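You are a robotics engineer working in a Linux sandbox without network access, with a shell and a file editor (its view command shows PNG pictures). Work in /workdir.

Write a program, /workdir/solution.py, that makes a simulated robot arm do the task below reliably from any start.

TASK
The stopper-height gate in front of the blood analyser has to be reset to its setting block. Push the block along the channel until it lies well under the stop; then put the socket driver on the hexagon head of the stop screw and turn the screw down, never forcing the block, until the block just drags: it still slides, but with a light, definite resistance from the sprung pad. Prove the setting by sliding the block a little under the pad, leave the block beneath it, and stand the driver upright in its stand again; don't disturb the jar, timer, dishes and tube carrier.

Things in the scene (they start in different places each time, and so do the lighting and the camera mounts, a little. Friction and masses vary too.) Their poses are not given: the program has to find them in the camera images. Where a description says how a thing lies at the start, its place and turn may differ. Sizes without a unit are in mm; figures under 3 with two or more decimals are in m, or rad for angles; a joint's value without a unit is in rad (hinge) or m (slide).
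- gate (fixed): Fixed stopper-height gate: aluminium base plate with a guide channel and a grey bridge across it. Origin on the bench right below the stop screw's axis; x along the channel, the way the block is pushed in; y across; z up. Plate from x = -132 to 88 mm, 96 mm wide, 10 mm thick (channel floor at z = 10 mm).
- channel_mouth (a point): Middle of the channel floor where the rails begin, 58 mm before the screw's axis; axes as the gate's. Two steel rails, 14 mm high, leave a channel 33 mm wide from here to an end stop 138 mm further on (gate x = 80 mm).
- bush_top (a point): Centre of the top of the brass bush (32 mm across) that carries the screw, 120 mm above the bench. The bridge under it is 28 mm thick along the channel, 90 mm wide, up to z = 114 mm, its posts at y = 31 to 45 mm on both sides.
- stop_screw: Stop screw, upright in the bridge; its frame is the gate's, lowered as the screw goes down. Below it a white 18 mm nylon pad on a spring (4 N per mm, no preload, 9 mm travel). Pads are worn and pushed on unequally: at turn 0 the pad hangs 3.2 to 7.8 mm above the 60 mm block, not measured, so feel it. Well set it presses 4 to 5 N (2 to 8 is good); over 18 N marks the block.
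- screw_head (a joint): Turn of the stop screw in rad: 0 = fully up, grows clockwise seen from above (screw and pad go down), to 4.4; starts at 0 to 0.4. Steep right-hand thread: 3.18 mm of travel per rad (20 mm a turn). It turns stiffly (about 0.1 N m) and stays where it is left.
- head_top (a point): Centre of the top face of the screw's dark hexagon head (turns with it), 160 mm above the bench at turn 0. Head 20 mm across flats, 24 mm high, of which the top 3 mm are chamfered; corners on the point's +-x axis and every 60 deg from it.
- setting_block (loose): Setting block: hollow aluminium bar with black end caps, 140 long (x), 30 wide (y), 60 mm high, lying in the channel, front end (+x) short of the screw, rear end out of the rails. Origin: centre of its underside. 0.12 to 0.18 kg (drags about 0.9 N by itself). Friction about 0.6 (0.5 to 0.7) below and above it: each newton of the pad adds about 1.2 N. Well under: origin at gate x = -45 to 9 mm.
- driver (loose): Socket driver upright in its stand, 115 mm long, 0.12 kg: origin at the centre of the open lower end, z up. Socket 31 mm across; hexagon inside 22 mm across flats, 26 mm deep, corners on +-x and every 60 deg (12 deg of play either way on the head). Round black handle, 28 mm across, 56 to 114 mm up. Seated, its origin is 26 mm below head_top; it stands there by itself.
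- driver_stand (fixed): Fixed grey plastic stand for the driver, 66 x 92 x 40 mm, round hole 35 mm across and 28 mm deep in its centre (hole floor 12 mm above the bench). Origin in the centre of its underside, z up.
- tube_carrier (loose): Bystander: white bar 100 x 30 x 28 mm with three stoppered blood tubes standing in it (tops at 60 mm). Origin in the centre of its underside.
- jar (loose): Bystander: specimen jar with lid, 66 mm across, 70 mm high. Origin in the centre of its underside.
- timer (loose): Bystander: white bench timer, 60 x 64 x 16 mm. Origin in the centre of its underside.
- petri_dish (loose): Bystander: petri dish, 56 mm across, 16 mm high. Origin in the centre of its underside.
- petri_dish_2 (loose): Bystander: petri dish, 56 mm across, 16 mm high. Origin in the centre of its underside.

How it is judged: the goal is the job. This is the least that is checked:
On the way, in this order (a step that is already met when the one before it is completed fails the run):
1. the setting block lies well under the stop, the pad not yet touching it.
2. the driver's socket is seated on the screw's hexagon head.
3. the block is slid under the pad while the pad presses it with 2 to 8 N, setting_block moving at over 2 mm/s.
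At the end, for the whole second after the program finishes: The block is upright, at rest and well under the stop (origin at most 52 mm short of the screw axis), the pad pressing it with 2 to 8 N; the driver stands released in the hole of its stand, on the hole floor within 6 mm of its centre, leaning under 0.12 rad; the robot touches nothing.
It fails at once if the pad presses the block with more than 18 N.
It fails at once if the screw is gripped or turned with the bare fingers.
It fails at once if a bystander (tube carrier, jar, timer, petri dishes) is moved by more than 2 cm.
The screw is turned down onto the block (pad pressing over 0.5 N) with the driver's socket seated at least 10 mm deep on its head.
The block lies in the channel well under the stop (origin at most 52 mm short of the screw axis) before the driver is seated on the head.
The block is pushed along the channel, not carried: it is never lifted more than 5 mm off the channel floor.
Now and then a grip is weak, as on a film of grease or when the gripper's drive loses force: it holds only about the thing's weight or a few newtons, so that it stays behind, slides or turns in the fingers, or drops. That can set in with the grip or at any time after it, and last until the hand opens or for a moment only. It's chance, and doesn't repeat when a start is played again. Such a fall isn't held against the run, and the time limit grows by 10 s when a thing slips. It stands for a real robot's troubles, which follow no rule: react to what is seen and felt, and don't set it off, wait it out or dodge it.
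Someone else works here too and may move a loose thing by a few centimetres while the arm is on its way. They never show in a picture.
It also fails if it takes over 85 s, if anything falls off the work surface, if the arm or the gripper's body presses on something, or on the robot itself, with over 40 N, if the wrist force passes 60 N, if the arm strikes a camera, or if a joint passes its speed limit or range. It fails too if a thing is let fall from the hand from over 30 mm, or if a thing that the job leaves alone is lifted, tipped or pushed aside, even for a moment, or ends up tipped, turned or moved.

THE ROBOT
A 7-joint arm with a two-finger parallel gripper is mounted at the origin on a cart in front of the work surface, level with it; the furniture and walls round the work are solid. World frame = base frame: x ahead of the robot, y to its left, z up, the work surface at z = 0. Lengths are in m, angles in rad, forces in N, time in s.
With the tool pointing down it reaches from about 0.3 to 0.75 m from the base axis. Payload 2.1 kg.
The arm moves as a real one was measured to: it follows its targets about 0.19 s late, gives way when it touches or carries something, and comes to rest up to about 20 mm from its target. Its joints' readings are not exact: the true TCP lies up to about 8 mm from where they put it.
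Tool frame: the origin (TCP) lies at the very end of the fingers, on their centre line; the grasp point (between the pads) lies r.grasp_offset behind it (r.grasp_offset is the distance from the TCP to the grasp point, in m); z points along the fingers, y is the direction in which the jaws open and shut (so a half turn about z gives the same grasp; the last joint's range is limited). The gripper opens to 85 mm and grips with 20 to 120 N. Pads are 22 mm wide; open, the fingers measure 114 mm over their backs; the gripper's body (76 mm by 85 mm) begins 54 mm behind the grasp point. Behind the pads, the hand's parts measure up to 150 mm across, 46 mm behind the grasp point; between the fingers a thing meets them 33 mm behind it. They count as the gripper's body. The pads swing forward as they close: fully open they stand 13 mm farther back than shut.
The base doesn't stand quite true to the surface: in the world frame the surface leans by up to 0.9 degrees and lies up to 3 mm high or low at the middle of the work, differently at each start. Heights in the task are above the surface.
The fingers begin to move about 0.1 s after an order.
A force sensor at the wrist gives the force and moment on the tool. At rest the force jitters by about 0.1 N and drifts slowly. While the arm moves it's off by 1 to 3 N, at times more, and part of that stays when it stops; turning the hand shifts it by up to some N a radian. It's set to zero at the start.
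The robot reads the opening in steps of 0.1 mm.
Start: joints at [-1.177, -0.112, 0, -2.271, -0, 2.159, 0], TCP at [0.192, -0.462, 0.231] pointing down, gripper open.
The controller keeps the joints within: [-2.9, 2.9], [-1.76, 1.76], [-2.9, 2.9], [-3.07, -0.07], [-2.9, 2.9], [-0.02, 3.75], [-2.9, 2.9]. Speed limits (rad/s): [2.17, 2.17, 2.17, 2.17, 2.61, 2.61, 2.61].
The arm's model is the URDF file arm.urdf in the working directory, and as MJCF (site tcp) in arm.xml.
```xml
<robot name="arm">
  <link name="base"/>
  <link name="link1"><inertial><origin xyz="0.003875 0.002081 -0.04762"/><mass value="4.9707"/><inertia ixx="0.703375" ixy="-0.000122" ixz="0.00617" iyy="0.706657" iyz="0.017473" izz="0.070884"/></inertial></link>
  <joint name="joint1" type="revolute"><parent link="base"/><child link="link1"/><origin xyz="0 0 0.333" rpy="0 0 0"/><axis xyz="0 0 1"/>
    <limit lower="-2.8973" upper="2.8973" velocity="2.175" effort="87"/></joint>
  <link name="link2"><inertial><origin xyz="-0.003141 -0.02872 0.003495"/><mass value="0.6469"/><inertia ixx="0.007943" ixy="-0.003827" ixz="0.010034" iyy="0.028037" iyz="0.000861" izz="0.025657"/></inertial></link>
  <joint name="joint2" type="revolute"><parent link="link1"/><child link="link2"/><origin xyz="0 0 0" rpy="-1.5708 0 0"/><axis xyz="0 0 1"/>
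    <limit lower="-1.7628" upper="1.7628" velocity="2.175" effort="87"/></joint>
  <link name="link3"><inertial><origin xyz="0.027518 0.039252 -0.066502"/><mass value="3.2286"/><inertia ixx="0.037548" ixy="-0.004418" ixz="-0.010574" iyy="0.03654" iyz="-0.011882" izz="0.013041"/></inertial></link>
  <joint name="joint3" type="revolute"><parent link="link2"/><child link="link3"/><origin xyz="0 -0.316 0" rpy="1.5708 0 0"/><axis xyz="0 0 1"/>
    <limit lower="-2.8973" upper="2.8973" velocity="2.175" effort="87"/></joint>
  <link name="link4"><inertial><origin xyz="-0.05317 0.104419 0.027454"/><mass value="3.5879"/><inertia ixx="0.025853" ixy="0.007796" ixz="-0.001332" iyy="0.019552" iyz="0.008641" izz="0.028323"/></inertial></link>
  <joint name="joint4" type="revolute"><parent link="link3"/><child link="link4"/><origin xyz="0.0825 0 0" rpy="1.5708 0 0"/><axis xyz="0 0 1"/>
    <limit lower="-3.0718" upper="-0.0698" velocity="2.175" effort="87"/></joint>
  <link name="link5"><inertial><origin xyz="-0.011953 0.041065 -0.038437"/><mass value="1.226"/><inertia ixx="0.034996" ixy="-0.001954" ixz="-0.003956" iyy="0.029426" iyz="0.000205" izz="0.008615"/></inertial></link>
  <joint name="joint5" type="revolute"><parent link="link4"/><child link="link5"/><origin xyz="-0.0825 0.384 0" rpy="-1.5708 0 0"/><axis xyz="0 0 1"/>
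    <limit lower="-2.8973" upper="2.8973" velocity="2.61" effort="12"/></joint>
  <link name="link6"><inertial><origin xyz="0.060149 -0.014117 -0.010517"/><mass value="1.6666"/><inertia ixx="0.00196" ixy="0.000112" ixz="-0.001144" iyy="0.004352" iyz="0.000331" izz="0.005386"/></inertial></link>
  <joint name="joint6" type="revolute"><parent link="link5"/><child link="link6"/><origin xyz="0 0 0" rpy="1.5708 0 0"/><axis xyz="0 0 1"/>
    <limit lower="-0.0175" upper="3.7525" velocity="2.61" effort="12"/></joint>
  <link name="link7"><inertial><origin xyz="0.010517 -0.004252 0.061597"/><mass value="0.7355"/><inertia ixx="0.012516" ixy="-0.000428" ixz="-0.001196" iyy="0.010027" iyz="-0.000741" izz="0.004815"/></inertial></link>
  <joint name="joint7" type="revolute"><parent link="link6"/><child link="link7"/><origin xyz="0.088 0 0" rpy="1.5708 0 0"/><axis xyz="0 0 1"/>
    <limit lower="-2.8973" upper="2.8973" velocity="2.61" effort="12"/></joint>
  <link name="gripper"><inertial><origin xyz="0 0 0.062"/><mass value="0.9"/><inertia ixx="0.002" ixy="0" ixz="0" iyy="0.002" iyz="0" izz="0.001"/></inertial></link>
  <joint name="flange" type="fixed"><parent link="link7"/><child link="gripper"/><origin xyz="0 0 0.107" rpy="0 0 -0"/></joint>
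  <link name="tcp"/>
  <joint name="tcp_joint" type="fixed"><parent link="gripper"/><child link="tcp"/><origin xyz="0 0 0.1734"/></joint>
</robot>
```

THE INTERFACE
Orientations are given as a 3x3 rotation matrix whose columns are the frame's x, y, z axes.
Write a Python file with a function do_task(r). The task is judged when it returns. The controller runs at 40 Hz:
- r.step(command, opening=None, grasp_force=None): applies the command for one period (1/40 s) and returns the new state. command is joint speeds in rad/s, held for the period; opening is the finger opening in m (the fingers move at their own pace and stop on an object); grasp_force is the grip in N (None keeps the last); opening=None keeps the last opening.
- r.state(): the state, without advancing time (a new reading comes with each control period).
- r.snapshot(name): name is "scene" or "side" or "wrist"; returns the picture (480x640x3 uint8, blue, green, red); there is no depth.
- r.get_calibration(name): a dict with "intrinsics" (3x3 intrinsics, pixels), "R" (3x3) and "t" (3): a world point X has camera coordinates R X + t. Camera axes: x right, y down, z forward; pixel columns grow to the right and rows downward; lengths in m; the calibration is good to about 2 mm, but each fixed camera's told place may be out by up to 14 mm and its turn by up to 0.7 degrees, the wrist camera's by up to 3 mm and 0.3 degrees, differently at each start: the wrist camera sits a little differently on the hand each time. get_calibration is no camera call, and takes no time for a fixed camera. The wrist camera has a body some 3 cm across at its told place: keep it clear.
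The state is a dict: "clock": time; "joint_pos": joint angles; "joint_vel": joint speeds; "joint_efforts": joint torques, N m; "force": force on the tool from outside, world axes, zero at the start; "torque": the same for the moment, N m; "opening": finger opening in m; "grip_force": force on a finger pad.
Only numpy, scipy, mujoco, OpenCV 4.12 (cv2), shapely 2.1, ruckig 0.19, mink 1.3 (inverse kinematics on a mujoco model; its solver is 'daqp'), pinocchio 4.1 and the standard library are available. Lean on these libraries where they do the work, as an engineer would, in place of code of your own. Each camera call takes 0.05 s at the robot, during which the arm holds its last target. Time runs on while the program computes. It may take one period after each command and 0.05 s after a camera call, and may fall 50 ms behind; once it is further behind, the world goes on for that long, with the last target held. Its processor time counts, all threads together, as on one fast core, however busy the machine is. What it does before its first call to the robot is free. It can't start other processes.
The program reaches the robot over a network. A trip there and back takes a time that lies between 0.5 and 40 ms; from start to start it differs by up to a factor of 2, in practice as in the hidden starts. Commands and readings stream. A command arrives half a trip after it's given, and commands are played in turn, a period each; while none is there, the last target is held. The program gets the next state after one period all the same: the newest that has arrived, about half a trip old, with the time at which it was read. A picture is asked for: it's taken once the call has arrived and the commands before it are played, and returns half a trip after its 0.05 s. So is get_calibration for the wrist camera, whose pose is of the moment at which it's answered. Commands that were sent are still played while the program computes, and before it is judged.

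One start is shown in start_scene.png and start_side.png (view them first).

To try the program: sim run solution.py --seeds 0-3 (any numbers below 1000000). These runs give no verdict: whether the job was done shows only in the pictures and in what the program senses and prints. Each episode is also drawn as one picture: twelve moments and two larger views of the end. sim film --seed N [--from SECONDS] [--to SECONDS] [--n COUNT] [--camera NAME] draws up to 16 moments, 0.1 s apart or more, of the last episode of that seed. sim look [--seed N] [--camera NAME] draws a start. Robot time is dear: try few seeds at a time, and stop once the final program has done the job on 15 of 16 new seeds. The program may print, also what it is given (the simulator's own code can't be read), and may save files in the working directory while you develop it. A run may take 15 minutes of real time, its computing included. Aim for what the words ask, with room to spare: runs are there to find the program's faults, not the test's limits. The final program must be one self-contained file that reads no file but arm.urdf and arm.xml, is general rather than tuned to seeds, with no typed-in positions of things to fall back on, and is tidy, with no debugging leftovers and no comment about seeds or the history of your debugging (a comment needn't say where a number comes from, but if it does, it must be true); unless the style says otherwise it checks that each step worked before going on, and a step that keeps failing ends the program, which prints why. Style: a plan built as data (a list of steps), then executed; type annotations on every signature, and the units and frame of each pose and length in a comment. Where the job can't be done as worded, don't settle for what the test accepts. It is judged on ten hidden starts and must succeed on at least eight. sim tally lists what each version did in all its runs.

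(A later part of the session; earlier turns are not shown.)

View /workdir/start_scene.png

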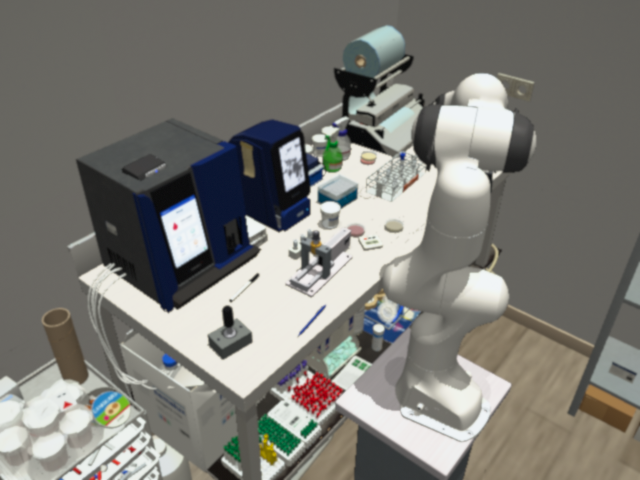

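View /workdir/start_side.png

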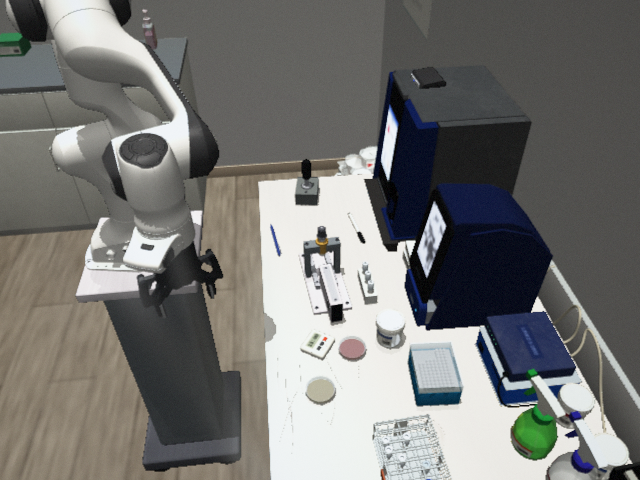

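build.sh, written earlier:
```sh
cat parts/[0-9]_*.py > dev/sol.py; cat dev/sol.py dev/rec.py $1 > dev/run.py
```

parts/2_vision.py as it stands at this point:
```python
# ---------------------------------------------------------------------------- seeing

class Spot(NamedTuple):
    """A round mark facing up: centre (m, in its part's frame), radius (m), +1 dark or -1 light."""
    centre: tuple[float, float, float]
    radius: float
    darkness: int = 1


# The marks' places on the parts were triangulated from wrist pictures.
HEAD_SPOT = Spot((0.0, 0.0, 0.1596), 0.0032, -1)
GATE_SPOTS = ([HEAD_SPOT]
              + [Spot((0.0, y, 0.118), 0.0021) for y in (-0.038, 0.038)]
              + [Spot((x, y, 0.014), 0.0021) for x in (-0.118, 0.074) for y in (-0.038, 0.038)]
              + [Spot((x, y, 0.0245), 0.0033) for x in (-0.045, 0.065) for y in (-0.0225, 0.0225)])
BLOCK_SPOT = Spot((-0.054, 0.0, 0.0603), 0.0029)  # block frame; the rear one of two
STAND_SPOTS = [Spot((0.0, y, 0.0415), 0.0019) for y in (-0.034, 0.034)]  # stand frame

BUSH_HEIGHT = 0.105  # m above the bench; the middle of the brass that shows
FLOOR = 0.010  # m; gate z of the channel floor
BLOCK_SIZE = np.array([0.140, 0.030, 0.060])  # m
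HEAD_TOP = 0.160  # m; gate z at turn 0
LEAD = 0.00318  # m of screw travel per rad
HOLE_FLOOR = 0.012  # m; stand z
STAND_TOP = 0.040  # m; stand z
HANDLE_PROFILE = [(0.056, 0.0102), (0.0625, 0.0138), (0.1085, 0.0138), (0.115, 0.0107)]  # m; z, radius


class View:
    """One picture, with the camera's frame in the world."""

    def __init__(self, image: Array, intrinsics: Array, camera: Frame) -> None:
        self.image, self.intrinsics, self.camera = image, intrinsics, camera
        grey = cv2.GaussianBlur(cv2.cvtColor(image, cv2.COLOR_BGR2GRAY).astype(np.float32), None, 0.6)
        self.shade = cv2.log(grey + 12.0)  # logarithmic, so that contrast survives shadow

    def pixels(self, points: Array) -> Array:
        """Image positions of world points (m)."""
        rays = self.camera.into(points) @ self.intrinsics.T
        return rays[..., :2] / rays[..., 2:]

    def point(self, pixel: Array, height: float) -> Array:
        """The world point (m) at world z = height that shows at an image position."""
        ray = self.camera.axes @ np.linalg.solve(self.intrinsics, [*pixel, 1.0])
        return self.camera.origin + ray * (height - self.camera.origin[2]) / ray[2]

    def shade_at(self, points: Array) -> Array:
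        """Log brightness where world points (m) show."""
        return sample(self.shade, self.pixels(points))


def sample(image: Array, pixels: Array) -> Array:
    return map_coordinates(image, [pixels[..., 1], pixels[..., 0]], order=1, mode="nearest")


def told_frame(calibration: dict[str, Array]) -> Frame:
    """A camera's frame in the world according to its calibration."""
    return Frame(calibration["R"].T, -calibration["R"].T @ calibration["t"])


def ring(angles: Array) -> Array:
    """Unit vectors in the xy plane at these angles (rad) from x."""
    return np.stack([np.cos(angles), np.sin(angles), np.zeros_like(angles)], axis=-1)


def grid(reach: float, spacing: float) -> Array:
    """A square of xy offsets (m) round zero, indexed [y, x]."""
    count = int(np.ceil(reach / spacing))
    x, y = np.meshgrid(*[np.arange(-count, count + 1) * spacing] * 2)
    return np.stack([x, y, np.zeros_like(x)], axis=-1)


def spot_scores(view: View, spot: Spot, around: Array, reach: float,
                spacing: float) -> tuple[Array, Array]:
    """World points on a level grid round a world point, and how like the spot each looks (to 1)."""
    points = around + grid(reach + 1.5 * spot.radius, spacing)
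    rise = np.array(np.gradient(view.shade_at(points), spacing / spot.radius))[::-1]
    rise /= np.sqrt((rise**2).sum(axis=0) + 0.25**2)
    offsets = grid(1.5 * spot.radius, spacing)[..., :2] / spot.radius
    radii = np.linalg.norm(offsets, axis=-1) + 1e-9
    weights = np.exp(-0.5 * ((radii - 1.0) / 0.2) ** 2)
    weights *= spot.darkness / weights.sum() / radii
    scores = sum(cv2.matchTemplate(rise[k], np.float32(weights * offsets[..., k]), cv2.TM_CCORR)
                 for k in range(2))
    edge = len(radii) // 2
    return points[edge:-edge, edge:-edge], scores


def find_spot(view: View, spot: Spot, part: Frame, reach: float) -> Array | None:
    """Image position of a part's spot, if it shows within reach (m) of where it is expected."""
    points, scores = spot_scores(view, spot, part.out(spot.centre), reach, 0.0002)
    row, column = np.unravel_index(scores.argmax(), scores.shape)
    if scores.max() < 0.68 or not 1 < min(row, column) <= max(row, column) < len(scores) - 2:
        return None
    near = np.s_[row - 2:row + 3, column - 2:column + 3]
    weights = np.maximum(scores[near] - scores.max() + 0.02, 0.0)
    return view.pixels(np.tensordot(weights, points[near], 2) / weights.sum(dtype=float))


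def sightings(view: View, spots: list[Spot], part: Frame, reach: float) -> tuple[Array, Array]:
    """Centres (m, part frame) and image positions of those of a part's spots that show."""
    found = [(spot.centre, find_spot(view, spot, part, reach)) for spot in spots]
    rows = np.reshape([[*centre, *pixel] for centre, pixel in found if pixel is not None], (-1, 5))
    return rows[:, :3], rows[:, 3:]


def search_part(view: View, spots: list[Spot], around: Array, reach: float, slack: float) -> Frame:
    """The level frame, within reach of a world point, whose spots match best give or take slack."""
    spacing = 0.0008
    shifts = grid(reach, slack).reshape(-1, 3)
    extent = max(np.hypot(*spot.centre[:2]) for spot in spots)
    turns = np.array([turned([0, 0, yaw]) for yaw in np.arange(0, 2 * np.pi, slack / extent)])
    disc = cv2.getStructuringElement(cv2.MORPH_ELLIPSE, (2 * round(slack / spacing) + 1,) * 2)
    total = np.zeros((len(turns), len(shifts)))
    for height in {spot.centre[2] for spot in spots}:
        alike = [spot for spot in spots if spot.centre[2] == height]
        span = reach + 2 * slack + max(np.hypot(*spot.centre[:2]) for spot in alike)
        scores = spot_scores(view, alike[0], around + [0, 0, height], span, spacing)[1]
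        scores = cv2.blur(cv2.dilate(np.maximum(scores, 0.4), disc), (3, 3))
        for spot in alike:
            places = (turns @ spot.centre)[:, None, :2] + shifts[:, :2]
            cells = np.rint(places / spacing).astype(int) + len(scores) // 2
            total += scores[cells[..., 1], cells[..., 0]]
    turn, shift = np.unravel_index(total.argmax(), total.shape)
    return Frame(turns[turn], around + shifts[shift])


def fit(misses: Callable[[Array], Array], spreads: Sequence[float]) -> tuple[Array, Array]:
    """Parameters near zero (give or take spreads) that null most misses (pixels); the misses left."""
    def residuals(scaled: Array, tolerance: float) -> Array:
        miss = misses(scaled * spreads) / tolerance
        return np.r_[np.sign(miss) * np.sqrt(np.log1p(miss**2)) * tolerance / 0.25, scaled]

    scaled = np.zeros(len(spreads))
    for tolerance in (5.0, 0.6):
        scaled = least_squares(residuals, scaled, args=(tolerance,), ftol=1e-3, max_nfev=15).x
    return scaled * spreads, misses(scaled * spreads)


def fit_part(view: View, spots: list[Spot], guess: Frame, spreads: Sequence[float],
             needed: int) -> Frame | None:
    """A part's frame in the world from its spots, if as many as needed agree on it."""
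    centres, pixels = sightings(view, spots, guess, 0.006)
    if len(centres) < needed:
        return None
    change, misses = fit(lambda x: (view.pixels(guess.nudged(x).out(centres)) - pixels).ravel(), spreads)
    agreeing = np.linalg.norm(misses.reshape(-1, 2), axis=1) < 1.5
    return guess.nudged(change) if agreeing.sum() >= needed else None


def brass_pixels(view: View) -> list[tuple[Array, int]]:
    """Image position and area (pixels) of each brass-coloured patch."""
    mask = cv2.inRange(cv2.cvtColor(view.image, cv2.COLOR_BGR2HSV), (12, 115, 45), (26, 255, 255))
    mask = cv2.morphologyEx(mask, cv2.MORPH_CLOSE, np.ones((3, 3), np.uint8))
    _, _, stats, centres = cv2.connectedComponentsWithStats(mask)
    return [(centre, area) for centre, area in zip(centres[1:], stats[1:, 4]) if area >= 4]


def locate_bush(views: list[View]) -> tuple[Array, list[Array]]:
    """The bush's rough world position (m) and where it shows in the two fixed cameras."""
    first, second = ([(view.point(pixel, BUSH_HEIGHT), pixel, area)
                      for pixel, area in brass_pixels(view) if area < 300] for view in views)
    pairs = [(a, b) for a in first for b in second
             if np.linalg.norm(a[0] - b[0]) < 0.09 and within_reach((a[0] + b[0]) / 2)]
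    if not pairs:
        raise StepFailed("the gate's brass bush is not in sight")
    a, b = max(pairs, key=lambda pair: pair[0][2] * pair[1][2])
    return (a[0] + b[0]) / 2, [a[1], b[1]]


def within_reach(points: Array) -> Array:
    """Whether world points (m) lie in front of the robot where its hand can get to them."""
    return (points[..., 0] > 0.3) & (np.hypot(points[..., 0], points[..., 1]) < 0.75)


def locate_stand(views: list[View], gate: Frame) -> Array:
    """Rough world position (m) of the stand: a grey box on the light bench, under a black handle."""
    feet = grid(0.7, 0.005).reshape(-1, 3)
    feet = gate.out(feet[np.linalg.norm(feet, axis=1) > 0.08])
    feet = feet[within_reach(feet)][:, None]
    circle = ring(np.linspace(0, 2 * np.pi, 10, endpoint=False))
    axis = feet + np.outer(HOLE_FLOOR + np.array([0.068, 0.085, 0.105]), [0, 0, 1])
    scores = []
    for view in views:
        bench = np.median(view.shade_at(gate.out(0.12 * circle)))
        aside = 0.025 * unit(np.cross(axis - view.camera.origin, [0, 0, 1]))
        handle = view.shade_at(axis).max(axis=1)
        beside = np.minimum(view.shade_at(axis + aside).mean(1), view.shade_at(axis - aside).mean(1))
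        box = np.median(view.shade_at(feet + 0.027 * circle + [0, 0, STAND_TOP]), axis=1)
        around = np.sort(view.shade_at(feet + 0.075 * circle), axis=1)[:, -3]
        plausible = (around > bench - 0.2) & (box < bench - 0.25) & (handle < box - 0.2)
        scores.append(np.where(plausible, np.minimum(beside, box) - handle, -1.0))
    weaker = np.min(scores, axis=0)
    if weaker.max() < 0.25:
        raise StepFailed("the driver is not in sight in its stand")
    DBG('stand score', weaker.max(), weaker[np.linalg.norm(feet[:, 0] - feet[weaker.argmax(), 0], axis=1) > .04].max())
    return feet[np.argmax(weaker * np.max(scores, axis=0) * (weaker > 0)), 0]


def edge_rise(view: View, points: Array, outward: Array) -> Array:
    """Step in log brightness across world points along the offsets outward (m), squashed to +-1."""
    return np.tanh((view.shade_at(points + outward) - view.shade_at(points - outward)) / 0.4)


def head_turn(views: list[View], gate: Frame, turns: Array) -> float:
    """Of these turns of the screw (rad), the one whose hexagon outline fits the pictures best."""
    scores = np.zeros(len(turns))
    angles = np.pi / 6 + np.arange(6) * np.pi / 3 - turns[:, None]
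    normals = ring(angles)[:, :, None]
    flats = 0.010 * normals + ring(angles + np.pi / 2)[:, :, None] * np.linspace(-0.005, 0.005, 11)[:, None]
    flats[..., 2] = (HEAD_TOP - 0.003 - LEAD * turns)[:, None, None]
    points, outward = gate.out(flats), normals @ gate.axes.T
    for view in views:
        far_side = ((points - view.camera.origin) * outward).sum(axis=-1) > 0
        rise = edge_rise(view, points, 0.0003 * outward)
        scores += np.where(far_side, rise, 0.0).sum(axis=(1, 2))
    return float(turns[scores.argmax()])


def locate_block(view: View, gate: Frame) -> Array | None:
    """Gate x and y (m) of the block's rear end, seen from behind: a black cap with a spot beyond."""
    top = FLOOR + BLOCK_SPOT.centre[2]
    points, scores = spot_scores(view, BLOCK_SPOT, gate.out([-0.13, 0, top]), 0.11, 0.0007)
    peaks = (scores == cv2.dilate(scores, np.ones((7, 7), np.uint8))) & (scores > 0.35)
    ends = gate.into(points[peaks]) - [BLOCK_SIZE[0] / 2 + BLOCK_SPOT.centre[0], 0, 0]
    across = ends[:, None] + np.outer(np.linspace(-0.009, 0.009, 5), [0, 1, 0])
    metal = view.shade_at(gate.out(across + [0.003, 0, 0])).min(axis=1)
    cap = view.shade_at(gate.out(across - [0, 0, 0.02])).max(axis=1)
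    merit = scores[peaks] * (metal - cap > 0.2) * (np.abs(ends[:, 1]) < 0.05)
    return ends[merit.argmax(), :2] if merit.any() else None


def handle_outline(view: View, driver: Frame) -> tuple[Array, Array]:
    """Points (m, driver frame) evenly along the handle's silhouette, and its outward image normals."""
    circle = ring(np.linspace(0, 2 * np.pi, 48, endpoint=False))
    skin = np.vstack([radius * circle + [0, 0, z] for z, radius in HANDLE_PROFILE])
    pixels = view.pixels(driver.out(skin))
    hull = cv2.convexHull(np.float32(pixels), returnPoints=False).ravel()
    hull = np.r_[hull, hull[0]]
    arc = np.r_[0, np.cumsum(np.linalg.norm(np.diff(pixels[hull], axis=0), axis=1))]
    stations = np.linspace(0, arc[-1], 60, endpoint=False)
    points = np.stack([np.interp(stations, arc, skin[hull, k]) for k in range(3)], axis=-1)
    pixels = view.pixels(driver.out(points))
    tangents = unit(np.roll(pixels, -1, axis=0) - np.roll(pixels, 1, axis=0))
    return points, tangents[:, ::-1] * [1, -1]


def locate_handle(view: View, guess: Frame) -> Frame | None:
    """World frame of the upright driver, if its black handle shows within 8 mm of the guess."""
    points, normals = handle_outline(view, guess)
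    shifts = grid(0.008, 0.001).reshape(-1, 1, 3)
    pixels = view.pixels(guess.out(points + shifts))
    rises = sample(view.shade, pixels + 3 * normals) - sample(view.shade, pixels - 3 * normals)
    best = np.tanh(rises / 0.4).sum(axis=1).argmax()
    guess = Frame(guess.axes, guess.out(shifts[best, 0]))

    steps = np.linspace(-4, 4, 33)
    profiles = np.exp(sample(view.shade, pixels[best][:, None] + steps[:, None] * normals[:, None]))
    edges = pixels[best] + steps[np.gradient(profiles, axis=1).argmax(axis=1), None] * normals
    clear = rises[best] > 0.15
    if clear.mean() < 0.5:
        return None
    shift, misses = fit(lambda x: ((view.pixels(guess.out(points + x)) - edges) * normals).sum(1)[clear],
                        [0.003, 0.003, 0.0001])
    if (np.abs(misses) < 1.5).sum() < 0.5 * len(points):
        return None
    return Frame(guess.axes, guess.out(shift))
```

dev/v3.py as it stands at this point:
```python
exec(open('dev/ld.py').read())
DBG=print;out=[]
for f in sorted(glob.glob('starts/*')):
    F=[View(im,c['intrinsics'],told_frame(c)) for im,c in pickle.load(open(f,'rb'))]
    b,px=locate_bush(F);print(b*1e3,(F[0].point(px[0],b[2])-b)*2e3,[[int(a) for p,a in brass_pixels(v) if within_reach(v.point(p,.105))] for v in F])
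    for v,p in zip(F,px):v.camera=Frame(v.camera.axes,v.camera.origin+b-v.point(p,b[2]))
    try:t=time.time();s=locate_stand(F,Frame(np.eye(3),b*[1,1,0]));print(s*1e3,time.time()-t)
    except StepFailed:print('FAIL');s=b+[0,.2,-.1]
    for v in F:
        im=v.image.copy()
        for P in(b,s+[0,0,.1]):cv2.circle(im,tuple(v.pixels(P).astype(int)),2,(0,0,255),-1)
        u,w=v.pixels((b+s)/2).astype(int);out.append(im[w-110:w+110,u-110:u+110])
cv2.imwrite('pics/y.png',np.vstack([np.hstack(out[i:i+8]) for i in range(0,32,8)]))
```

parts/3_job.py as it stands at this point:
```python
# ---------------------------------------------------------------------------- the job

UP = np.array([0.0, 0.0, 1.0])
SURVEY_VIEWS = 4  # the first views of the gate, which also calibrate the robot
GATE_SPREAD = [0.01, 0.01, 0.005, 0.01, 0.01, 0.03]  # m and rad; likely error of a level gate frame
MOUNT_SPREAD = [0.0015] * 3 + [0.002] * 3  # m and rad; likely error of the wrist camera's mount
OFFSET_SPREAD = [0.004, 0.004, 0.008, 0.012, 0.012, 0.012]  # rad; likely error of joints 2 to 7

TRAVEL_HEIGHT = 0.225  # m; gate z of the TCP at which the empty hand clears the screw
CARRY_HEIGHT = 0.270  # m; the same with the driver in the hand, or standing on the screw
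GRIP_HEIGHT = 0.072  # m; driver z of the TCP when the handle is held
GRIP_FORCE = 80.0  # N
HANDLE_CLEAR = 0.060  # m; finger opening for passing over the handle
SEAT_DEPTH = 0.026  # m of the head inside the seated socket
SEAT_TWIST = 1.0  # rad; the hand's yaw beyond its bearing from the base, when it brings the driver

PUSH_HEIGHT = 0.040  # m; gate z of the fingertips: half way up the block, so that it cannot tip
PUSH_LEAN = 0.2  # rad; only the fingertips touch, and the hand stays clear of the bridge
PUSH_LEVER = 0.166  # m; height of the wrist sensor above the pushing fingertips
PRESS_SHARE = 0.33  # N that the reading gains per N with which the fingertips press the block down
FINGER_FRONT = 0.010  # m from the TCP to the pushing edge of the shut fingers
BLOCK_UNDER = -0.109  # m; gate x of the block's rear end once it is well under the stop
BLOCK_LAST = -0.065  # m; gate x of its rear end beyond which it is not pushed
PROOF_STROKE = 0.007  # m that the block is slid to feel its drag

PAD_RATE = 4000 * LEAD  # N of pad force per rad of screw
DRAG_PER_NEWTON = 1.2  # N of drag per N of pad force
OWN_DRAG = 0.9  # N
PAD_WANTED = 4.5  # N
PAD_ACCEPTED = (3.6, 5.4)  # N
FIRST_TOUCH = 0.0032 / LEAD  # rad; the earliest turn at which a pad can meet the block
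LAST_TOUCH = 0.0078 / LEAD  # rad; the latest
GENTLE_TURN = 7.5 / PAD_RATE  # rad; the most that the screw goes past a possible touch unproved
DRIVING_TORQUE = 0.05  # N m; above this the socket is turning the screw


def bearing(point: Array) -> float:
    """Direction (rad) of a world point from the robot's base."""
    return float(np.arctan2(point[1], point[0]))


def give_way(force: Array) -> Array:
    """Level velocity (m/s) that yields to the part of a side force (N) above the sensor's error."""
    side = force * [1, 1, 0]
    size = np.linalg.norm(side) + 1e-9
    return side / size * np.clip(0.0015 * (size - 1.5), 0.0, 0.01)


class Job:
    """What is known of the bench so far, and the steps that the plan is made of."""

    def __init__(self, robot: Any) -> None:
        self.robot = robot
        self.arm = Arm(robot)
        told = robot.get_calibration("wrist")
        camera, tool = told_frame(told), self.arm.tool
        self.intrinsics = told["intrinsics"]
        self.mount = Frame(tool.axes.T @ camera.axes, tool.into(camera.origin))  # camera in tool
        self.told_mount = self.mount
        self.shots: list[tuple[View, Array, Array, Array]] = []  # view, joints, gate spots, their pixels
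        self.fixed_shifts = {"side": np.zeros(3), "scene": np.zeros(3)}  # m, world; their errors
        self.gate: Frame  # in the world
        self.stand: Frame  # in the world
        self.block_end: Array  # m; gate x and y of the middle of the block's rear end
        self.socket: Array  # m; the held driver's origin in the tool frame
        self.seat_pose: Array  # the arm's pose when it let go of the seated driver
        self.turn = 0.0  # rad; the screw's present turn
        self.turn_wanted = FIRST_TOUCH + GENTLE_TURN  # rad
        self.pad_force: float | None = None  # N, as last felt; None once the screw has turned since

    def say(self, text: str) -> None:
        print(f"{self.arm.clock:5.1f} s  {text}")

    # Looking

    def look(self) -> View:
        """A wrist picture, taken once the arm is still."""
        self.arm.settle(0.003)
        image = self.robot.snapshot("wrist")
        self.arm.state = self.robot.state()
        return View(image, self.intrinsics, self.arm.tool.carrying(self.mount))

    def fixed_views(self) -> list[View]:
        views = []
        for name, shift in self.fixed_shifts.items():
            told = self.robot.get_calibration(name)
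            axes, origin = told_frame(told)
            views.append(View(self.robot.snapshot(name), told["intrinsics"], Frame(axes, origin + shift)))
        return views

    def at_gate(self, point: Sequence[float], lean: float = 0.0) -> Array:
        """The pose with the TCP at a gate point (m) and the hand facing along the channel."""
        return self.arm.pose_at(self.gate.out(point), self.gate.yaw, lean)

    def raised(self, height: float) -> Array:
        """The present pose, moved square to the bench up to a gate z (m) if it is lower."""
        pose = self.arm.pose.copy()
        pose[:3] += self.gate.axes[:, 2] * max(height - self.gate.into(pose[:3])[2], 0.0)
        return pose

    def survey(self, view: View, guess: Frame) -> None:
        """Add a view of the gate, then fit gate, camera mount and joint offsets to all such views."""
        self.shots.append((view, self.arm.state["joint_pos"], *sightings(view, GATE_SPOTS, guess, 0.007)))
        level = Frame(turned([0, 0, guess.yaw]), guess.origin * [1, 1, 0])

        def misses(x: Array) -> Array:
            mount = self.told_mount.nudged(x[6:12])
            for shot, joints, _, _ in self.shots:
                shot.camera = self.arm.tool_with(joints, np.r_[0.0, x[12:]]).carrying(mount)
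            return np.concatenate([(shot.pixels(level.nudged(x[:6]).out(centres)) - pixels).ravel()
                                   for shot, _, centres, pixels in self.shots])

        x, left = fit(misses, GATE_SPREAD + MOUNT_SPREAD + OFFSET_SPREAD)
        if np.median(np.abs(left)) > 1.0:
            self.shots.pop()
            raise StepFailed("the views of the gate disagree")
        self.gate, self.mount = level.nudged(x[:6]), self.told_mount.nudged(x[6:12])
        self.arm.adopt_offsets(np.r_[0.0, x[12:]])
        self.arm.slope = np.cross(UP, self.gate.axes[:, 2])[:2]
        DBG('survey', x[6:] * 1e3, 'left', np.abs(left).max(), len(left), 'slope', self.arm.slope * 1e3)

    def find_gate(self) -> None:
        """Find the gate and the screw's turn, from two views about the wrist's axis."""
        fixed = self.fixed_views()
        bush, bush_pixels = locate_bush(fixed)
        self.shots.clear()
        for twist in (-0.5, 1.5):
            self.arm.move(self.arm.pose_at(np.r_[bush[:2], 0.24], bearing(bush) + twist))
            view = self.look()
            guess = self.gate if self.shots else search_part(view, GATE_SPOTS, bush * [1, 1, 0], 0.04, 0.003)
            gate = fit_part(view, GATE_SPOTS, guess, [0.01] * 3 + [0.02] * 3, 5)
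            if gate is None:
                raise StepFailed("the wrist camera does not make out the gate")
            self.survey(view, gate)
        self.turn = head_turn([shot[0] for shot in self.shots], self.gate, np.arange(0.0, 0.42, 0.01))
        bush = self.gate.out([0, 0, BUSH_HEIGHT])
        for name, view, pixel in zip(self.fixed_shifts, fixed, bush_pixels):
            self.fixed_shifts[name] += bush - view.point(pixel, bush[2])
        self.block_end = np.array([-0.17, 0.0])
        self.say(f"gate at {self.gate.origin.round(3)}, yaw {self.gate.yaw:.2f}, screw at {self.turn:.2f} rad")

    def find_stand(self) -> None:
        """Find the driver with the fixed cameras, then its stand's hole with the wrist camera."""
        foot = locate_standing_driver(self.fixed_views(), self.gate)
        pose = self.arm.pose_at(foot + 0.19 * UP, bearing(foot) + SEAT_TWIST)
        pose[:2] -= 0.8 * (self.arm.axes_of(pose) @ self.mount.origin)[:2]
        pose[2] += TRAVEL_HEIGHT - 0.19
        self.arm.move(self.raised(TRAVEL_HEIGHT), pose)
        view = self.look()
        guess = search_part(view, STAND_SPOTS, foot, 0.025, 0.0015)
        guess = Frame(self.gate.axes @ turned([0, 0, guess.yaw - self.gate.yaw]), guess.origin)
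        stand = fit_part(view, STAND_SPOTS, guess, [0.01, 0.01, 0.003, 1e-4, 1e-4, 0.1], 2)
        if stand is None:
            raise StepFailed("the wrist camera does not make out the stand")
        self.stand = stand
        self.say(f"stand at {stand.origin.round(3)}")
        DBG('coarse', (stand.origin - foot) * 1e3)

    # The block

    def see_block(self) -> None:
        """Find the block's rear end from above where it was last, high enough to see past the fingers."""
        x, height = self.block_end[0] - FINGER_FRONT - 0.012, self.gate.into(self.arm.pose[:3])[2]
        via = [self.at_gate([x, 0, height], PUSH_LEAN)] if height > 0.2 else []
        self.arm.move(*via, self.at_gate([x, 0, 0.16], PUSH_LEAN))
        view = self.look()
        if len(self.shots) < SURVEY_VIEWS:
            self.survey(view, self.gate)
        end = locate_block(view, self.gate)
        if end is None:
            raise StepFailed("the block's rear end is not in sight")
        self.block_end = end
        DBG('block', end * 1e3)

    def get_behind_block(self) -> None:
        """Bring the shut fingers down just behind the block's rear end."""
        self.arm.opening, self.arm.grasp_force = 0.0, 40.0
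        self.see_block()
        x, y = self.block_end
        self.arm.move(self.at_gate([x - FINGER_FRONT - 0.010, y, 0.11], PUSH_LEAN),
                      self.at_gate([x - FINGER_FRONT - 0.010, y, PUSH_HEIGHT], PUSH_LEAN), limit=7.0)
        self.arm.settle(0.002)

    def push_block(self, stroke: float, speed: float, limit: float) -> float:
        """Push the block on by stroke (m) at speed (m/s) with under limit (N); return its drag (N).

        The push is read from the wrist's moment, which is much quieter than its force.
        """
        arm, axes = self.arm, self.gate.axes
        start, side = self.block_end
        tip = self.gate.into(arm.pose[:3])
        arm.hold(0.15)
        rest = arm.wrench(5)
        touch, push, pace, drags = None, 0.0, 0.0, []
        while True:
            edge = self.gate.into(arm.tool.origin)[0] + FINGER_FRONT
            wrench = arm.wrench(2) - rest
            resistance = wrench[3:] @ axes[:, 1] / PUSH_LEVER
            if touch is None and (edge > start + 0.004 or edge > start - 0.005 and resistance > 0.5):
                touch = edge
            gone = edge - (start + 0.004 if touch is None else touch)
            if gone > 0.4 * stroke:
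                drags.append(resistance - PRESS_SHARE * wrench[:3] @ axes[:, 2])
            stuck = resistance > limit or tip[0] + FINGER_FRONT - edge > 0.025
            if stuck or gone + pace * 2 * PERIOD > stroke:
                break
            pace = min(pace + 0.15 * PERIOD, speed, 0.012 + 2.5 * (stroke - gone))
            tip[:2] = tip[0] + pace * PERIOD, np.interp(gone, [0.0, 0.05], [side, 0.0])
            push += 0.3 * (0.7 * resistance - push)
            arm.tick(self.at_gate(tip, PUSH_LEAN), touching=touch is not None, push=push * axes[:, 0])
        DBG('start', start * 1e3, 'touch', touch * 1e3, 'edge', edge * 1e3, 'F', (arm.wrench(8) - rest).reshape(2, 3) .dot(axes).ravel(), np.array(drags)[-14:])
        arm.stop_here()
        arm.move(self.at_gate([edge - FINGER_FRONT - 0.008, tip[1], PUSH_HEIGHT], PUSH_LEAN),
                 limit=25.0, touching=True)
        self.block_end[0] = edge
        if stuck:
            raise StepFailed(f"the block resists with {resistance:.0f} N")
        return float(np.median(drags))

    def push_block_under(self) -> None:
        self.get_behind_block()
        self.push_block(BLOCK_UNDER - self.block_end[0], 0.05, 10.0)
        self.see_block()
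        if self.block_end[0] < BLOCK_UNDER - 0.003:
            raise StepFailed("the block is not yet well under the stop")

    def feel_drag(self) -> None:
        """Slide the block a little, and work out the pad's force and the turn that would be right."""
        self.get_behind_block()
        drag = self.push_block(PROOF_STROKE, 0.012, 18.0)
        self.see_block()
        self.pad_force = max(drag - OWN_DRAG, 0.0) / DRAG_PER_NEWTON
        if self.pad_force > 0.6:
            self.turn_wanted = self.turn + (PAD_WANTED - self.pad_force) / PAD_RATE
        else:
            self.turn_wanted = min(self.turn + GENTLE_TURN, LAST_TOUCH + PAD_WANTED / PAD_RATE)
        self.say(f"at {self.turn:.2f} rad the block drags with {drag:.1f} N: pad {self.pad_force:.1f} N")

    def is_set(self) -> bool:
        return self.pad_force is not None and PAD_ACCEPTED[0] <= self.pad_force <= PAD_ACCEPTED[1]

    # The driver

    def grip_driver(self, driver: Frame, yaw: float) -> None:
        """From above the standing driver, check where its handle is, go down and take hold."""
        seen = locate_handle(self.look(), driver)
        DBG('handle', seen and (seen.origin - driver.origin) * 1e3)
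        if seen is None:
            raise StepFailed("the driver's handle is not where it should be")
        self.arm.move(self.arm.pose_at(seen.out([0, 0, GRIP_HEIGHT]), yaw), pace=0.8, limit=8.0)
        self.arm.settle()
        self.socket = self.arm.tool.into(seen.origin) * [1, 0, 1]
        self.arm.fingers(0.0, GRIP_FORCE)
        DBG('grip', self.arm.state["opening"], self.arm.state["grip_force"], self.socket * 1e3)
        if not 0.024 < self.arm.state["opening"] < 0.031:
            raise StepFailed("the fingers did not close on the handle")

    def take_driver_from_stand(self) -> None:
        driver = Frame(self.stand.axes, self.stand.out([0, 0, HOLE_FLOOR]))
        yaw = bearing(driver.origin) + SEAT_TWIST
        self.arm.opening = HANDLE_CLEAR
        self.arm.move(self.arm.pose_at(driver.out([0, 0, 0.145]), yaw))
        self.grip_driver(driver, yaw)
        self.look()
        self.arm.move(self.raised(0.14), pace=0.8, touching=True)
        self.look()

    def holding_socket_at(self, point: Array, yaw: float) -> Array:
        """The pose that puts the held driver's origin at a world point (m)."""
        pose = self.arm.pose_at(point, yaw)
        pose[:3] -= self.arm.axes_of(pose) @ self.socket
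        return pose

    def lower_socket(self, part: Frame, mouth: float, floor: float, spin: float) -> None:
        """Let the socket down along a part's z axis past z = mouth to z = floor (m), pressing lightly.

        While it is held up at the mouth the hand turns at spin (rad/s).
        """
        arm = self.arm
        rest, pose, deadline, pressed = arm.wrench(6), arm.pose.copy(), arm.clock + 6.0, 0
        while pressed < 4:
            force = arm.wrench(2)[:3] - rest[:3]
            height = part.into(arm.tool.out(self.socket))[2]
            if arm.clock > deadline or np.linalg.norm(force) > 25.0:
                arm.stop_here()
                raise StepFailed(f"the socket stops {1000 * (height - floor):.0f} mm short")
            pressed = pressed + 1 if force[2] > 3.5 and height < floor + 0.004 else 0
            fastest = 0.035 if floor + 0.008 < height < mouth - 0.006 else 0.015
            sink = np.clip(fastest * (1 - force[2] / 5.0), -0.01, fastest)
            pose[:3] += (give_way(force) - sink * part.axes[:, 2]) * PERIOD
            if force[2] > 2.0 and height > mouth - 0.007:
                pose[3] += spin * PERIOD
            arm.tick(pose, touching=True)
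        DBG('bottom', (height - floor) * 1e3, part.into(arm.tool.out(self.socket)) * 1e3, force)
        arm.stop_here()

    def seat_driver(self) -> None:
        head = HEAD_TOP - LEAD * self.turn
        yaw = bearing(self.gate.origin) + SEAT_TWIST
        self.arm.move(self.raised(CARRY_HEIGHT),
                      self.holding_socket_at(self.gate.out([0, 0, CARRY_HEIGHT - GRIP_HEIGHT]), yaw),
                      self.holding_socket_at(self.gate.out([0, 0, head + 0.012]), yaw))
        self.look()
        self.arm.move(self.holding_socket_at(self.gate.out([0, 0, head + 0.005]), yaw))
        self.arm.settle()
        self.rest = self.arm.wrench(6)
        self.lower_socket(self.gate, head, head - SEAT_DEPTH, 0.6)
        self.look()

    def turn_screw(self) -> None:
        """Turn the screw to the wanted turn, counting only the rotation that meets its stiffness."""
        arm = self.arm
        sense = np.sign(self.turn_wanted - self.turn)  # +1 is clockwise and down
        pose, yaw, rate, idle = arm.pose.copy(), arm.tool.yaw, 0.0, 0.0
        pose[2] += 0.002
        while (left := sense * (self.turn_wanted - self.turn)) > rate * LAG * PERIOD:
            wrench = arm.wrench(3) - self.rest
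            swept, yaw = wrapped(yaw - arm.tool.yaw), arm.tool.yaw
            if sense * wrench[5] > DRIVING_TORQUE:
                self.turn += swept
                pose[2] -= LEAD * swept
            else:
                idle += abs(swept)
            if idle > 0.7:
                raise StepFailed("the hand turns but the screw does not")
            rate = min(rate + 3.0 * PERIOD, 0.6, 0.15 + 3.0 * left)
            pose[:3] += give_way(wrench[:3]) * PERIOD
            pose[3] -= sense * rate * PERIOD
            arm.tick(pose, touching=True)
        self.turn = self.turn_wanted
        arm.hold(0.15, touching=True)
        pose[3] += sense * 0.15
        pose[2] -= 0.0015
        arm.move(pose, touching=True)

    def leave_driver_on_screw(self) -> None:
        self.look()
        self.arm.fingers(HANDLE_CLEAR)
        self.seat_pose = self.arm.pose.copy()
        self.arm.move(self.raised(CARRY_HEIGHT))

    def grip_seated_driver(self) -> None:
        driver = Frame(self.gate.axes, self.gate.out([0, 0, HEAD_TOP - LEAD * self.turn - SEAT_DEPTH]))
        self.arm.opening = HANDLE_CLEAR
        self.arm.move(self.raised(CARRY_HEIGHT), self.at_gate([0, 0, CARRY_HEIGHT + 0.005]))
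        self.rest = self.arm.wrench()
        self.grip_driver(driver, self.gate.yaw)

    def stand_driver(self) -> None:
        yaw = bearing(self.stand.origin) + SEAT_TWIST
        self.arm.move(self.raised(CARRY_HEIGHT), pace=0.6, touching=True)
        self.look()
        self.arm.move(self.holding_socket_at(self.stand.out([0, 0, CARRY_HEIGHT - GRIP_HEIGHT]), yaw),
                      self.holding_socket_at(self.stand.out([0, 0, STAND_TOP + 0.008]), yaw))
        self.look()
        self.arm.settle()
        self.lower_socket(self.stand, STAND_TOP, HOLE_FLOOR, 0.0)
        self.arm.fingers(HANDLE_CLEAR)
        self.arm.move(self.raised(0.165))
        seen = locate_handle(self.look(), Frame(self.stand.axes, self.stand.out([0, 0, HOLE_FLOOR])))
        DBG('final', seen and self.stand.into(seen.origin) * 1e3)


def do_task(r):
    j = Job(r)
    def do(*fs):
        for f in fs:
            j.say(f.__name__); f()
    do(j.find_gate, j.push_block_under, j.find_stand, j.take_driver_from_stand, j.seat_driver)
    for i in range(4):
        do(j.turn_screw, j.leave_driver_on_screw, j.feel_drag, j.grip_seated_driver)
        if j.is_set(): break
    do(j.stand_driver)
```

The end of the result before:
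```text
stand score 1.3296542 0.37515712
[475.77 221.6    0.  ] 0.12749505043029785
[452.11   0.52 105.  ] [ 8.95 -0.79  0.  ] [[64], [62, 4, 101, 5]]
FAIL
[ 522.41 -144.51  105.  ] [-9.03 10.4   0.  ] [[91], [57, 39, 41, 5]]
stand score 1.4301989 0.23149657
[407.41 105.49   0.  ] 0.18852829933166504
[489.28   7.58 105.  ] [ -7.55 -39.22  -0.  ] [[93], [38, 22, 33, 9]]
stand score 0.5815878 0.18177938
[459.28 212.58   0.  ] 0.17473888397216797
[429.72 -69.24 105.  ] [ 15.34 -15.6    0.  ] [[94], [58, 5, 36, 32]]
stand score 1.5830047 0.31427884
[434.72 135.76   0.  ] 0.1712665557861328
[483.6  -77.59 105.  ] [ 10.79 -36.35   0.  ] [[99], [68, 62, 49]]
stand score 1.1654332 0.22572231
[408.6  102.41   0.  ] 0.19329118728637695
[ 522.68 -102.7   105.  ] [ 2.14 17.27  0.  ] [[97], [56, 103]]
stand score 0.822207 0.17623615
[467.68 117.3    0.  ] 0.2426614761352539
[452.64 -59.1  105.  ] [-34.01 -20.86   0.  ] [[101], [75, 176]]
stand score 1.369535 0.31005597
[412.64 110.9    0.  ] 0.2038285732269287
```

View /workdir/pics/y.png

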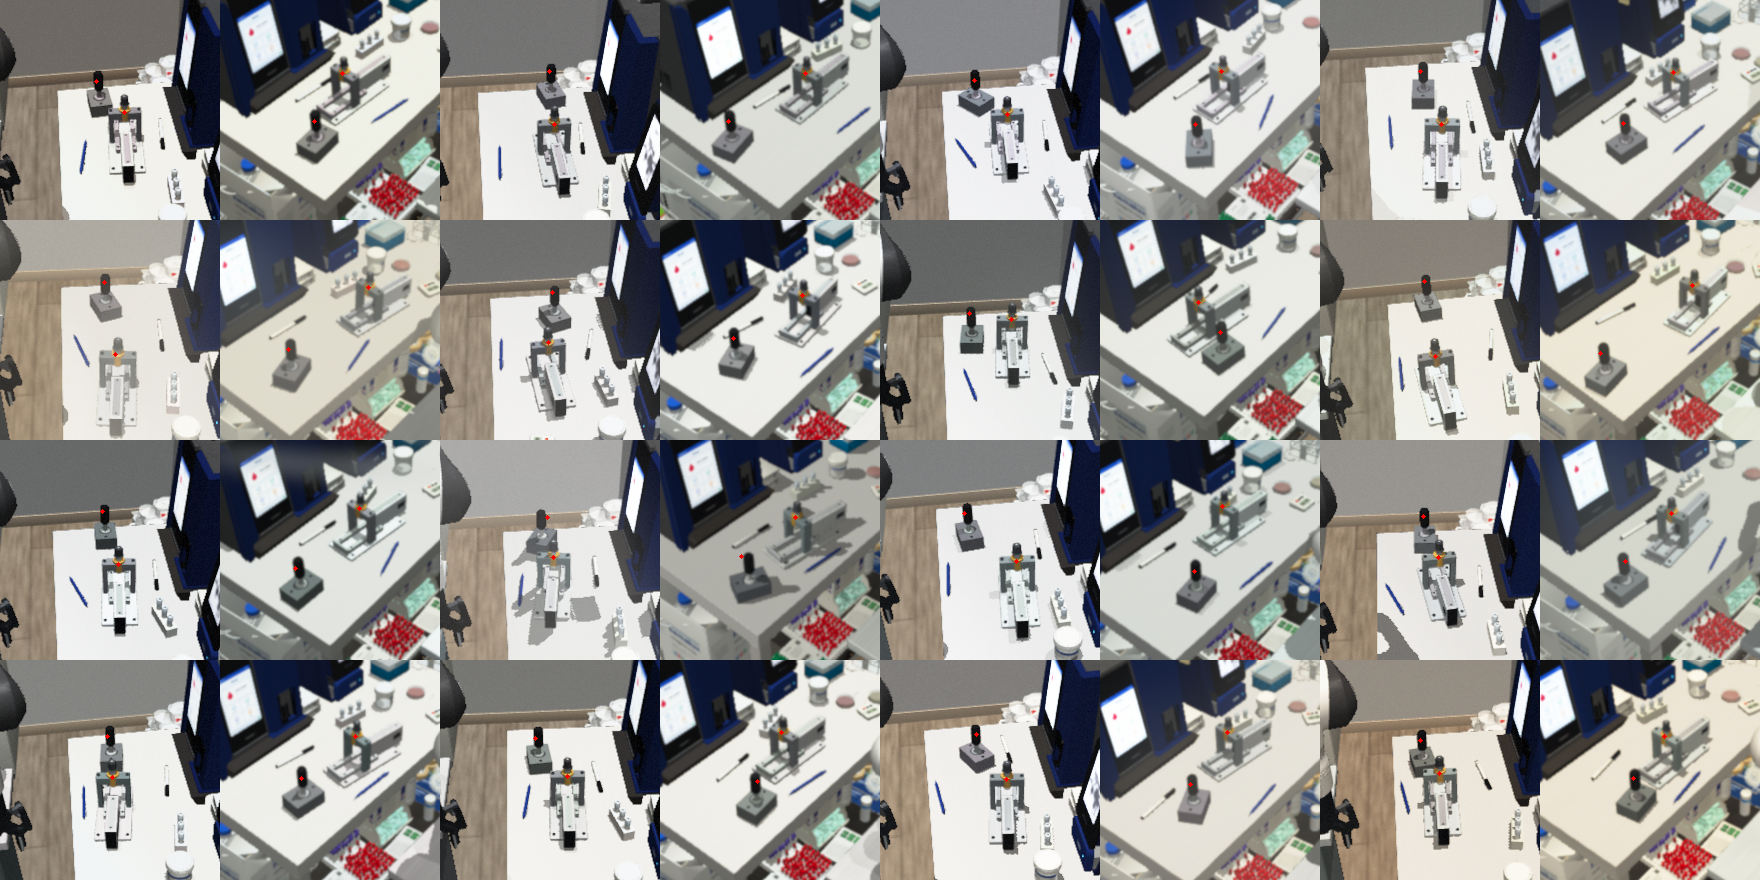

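```bash
cd /workdir; python3 - <<'E'
s=open('parts/2_vision.py').read()
a=s.index("def brass_pixels");b=s.index("def edge_rise")
s=s[:a]+'''def within_reach(points: Array) -> Array:
    """Whether world points (m) lie in front of the robot, well within the reach of its hand."""
    return (points[..., 0] > 0.3) & (np.hypot(points[..., 0], points[..., 1]) < 0.68)


def brass_patches(view: View) -> list[tuple[Array, Array, float]]:
    """World position (m) if it were the bush, image position and strength of each yellow patch."""
    blue, green, red = cv2.split(view.image.astype(np.float32))
    yellow = np.maximum(np.minimum(red - blue, 2 * np.minimum(green - blue, 2 * (red - green))), 0)
    strength = cv2.GaussianBlur(yellow, None, 3.0) - cv2.GaussianBlur(yellow, None, 7.0)
    peaks = (strength == cv2.dilate(strength, np.ones((15, 15), np.uint8))) & (strength > 4)
    return [(view.point(pixel, BUSH_HEIGHT), pixel, strength[pixel[1], pixel[0]])
            for pixel in np.argwhere(peaks)[:, ::-1]]


def locate_bush(views: list[View]) -> tuple[Array, list[Array]]:
    """The bush's rough world position (m) and where it shows in the two fixed cameras."""
    first, second = ([patch for patch in brass_patches(view) if within_reach(patch[0])] for view in views)
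    pairs = [(a, b) for a in first for b in second if np.linalg.norm(a[0] - b[0]) < 0.09]
    if not pairs:
        raise StepFailed("the gate's brass bush is not in sight")
    DBG('pairs', sorted(int(a[2] * b[2]) for a, b in pairs))
    a, b = max(pairs, key=lambda pair: pair[0][2] * pair[1][2])
    return (a[0] + b[0]) / 2, [a[1], b[1]]


def locate_stand(views: list[View], gate: Frame) -> Array:
    """Rough world position (m) of the stand: a grey box on the light bench, under a black handle."""
    feet = grid(0.6, 0.005).reshape(-1, 3)
    feet = gate.out(feet[(np.abs(feet[:, 0] + 0.05) > 0.16) | (np.abs(feet[:, 1]) > 0.075)])
    feet = feet[within_reach(feet)]
    circle = ring(np.linspace(0, 2 * np.pi, 10, endpoint=False))
    benches = [np.median(view.shade_at(gate.out(0.12 * circle))) for view in views]
    for view, bench in zip(views, benches):
        feet = feet[view.shade_at(feet + [0, 0, HOLE_FLOOR + 0.085]) < bench - 0.3]
    feet, score = feet[:, None], np.ones(len(feet))
    axis = feet + np.outer(HOLE_FLOOR + np.array([0.068, 0.085, 0.105]), [0, 0, 1])
    for view, bench in zip(views, benches):
        aside = 0.025 * unit(np.cross(axis - view.camera.origin, [0, 0, 1]))
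        handle = np.mean([view.shade_at(axis + k * aside).max(axis=1) for k in (-0.3, 0, 0.3)], axis=0)
        beside = np.minimum(view.shade_at(axis + aside).mean(1), view.shade_at(axis - aside).mean(1))
        box = np.median(view.shade_at(feet + 0.027 * circle + [0, 0, STAND_TOP]), axis=1)
        around = np.sort(view.shade_at(feet + 0.075 * circle), axis=1)[:, -3]
        plausible = (around > bench - 0.2) & (box < bench - 0.2) & (handle < box)
        score *= np.clip(beside - handle, 0.0, 1.0) * np.where(plausible, 1.0, 0.1)
    if score.max(initial=0.0) < 0.05:
        raise StepFailed("the driver is not in sight in its stand")
    DBG('stand score', float(score.max()), float(score[np.linalg.norm(feet[:, 0] - feet[score.argmax(), 0], axis=1) > .05].max()))
    return feet[score > 0.8 * score.max(), 0].mean(axis=0)


'''+s[b:]
s=s.replace("    return feet[score > 0.8 * score.max(), 0].mean(axis=0)","""    peak = (score > 0.8 * score.max()) & (np.linalg.norm(feet - feet[score.argmax()], axis=(1, 2)) < 0.03)
    return feet[peak, 0].mean(axis=0)""")
open('parts/2_vision.py','w').write(s)
s=open('dev/v3.py').read()
s=s.replace(",[[int(a) for p,a in brass_pixels(v) if within_reach(v.point(p,.105))] for v in F])",",end=' ')").replace("DBG=print","DBG=lambda *a:print(*a,end=' ')").replace("np.eye(3)","turned([0,0,1.57])")
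open('dev/v3.py','w').write(s)
s=open('parts/3_job.py').read()
s=s.replace("""        for name, view, pixel in zip(self.fixed_shifts, fixed, bush_pixels):
            self.fixed_shifts[name] += bush - view.point(pixel, bush[2])
""","""        for view, pixel in zip(self.start_views, bush_pixels):
            view.camera = Frame(view.camera.axes, view.camera.origin + bush - view.point(pixel, bush[2]))
""").replace("""        fixed = self.fixed_views()
        bush, bush_pixels = locate_bush(fixed)""","""        self.start_views = self.fixed_views()
        bush, bush_pixels = locate_bush(self.start_views)""")
s=s.replace("""        views = []
        for name, shift in self.fixed_shifts.items():
            told = self.robot.get_calibration(name)
            axes, origin = told_frame(told)
            views.append(View(self.robot.snapshot(name), told["intrinsics"], Frame(axes, origin + shift)))
        return views
""","""        told = {name: self.robot.get_calibration(name) for name in ("side", "scene")}
        return [View(self.robot.snapshot(name), c["intrinsics"], told_frame(c)) for name, c in told.items()]
""").replace("""        self.fixed_shifts = {"side": np.zeros(3), "scene": np.zeros(3)}  # m, world; their errors
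""","""        self.start_views: list[View] = []  # the fixed cameras' pictures, with the arm out of the way
""").replace("locate_standing_driver(self.fixed_views(), self.gate)","locate_stand(self.start_views, self.gate)").replace("foot + 0.19 * UP","foot + TRAVEL_HEIGHT * UP").replace("        pose[2] += TRAVEL_HEIGHT - 0.19\n","")
open('parts/3_job.py','w').write(s)
E
sh dev/build.sh; python3 dev/v3.py
```

```text
pairs [20, 22, 22, 23, 25, 43, 46, 47, 1718] [511.22   6.25 105.  ] [-23.35  28.22   0.  ] stand score 1.0 0.000883112102656014 [450.87 185.8    0.  ] 0.0309755802154541
pairs [52, 949] [532.93 -42.12 105.  ] [ -6.81 -18.47   0.  ] stand score 1.0 0.00038991191104287287 [555.64 217.86   0.  ] 0.03030109405517578
pairs [22, 23, 24, 76, 81, 92, 1077] [522.32  14.31 105.  ] [-17.77  17.65   0.  ] stand score 1.0 6.618336738029029e-06 [444.47 203.37   0.  ] 0.022054672241210938
pairs [30, 32, 947] [ 512.43 -133.56  105.  ] [-14.82   4.36   0.  ] stand score 1.0 0.0026002542581409216 [483.87 106.46   0.  ] 0.02198338508605957
pairs [19, 54, 59, 62, 182, 1108] [ 461.1  -159.87  105.  ] [-9.66 26.56  0.  ] stand score 0.820026835453973 0.0007425047195283697 [453.36 164.14   0.  ] 0.014093637466430664
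pairs [37, 40, 41, 42, 42, 1153] [465.55 -89.54 105.  ] [-5.39 -3.5   0.  ] stand score 1.0 0.0004017509590448754 [501.15 148.35   0.  ] 0.026606082916259766
pairs [27, 30, 43, 45, 49, 800] [508.3   99.55 105.  ] [ 6.68 15.73  0.  ] stand score 0.538447380065918 0.05488850352685404 [388.33 142.15   0.  ] 0.03086686134338379
pairs [22, 23, 25, 25, 26, 27, 27, 28, 28, 29, 40, 41, 41, 42, 134, 901] [ 453.15 -138.53  105.  ] [-27.82   1.17   0.  ] stand score 0.7152042388916016 1.929492091221619e-06 [460.43 210.46   0.  ] 0.023003578186035156
pairs [29, 31, 31, 54, 1408] [496.41 -45.57 105.  ] [-27.41  25.71   0.  ] stand score 1.0 1.603644122951664e-05 [480.19 214.44   0.  ] 0.030208349227905273
pairs [49, 60, 62, 64, 1351] [455.27   1.8  105.  ] [5.69 2.73 0.  ] stand score 0.834205150604248 0.017691354343241983 [432.57 200.39   0.  ] 0.014726877212524414
pairs [43, 44, 1142] [ 523.94 -142.68  105.  ] [-10.64  12.84   0.  ] stand score 1.0 0.011678315688641305 [412.71  99.55   0.  ] 0.024658918380737305
pairs [58, 59, 1495] [489.6    6.56 105.  ] [ -7.38 -29.91  -0.  ] stand score 0.9347758293151855 0.008689572496223263 [461.77 220.58   0.  ] 0.027405261993408203
pairs [1500] [430.7  -68.57 105.  ] [12.33 -9.8   0.  ] stand score 1.0 0.1702873706817627 [441.8  132.04   0.  ] 0.03135061264038086
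pairs [26, 27, 1593] [486.65 -76.44 105.  ] [  9.87 -28.73   0.  ] stand score 1.0 0.0052915432247573335 [413.13 112.61   0.  ] 0.025560379028320312
pairs [48, 67, 69, 69, 71, 1397] [ 523.39 -100.65  105.  ] [-0.39 25.07  0.  ] stand score 1.0 0.006402748483651521 [465.23 116.06   0.  ] 0.021053314208984375
pairs [20, 24, 26, 31, 37, 47, 49, 51, 53, 55, 58, 59, 59, 61, 70, 71, 100, 105, 105, 113, 138, 232, 2089] [454.94 -57.87 105.  ] [-34.68 -16.08   0.  ] stand score 1.0 8.632400174519716e-05 [412.58 111.33   0.  ] 0.024448394775390625
```

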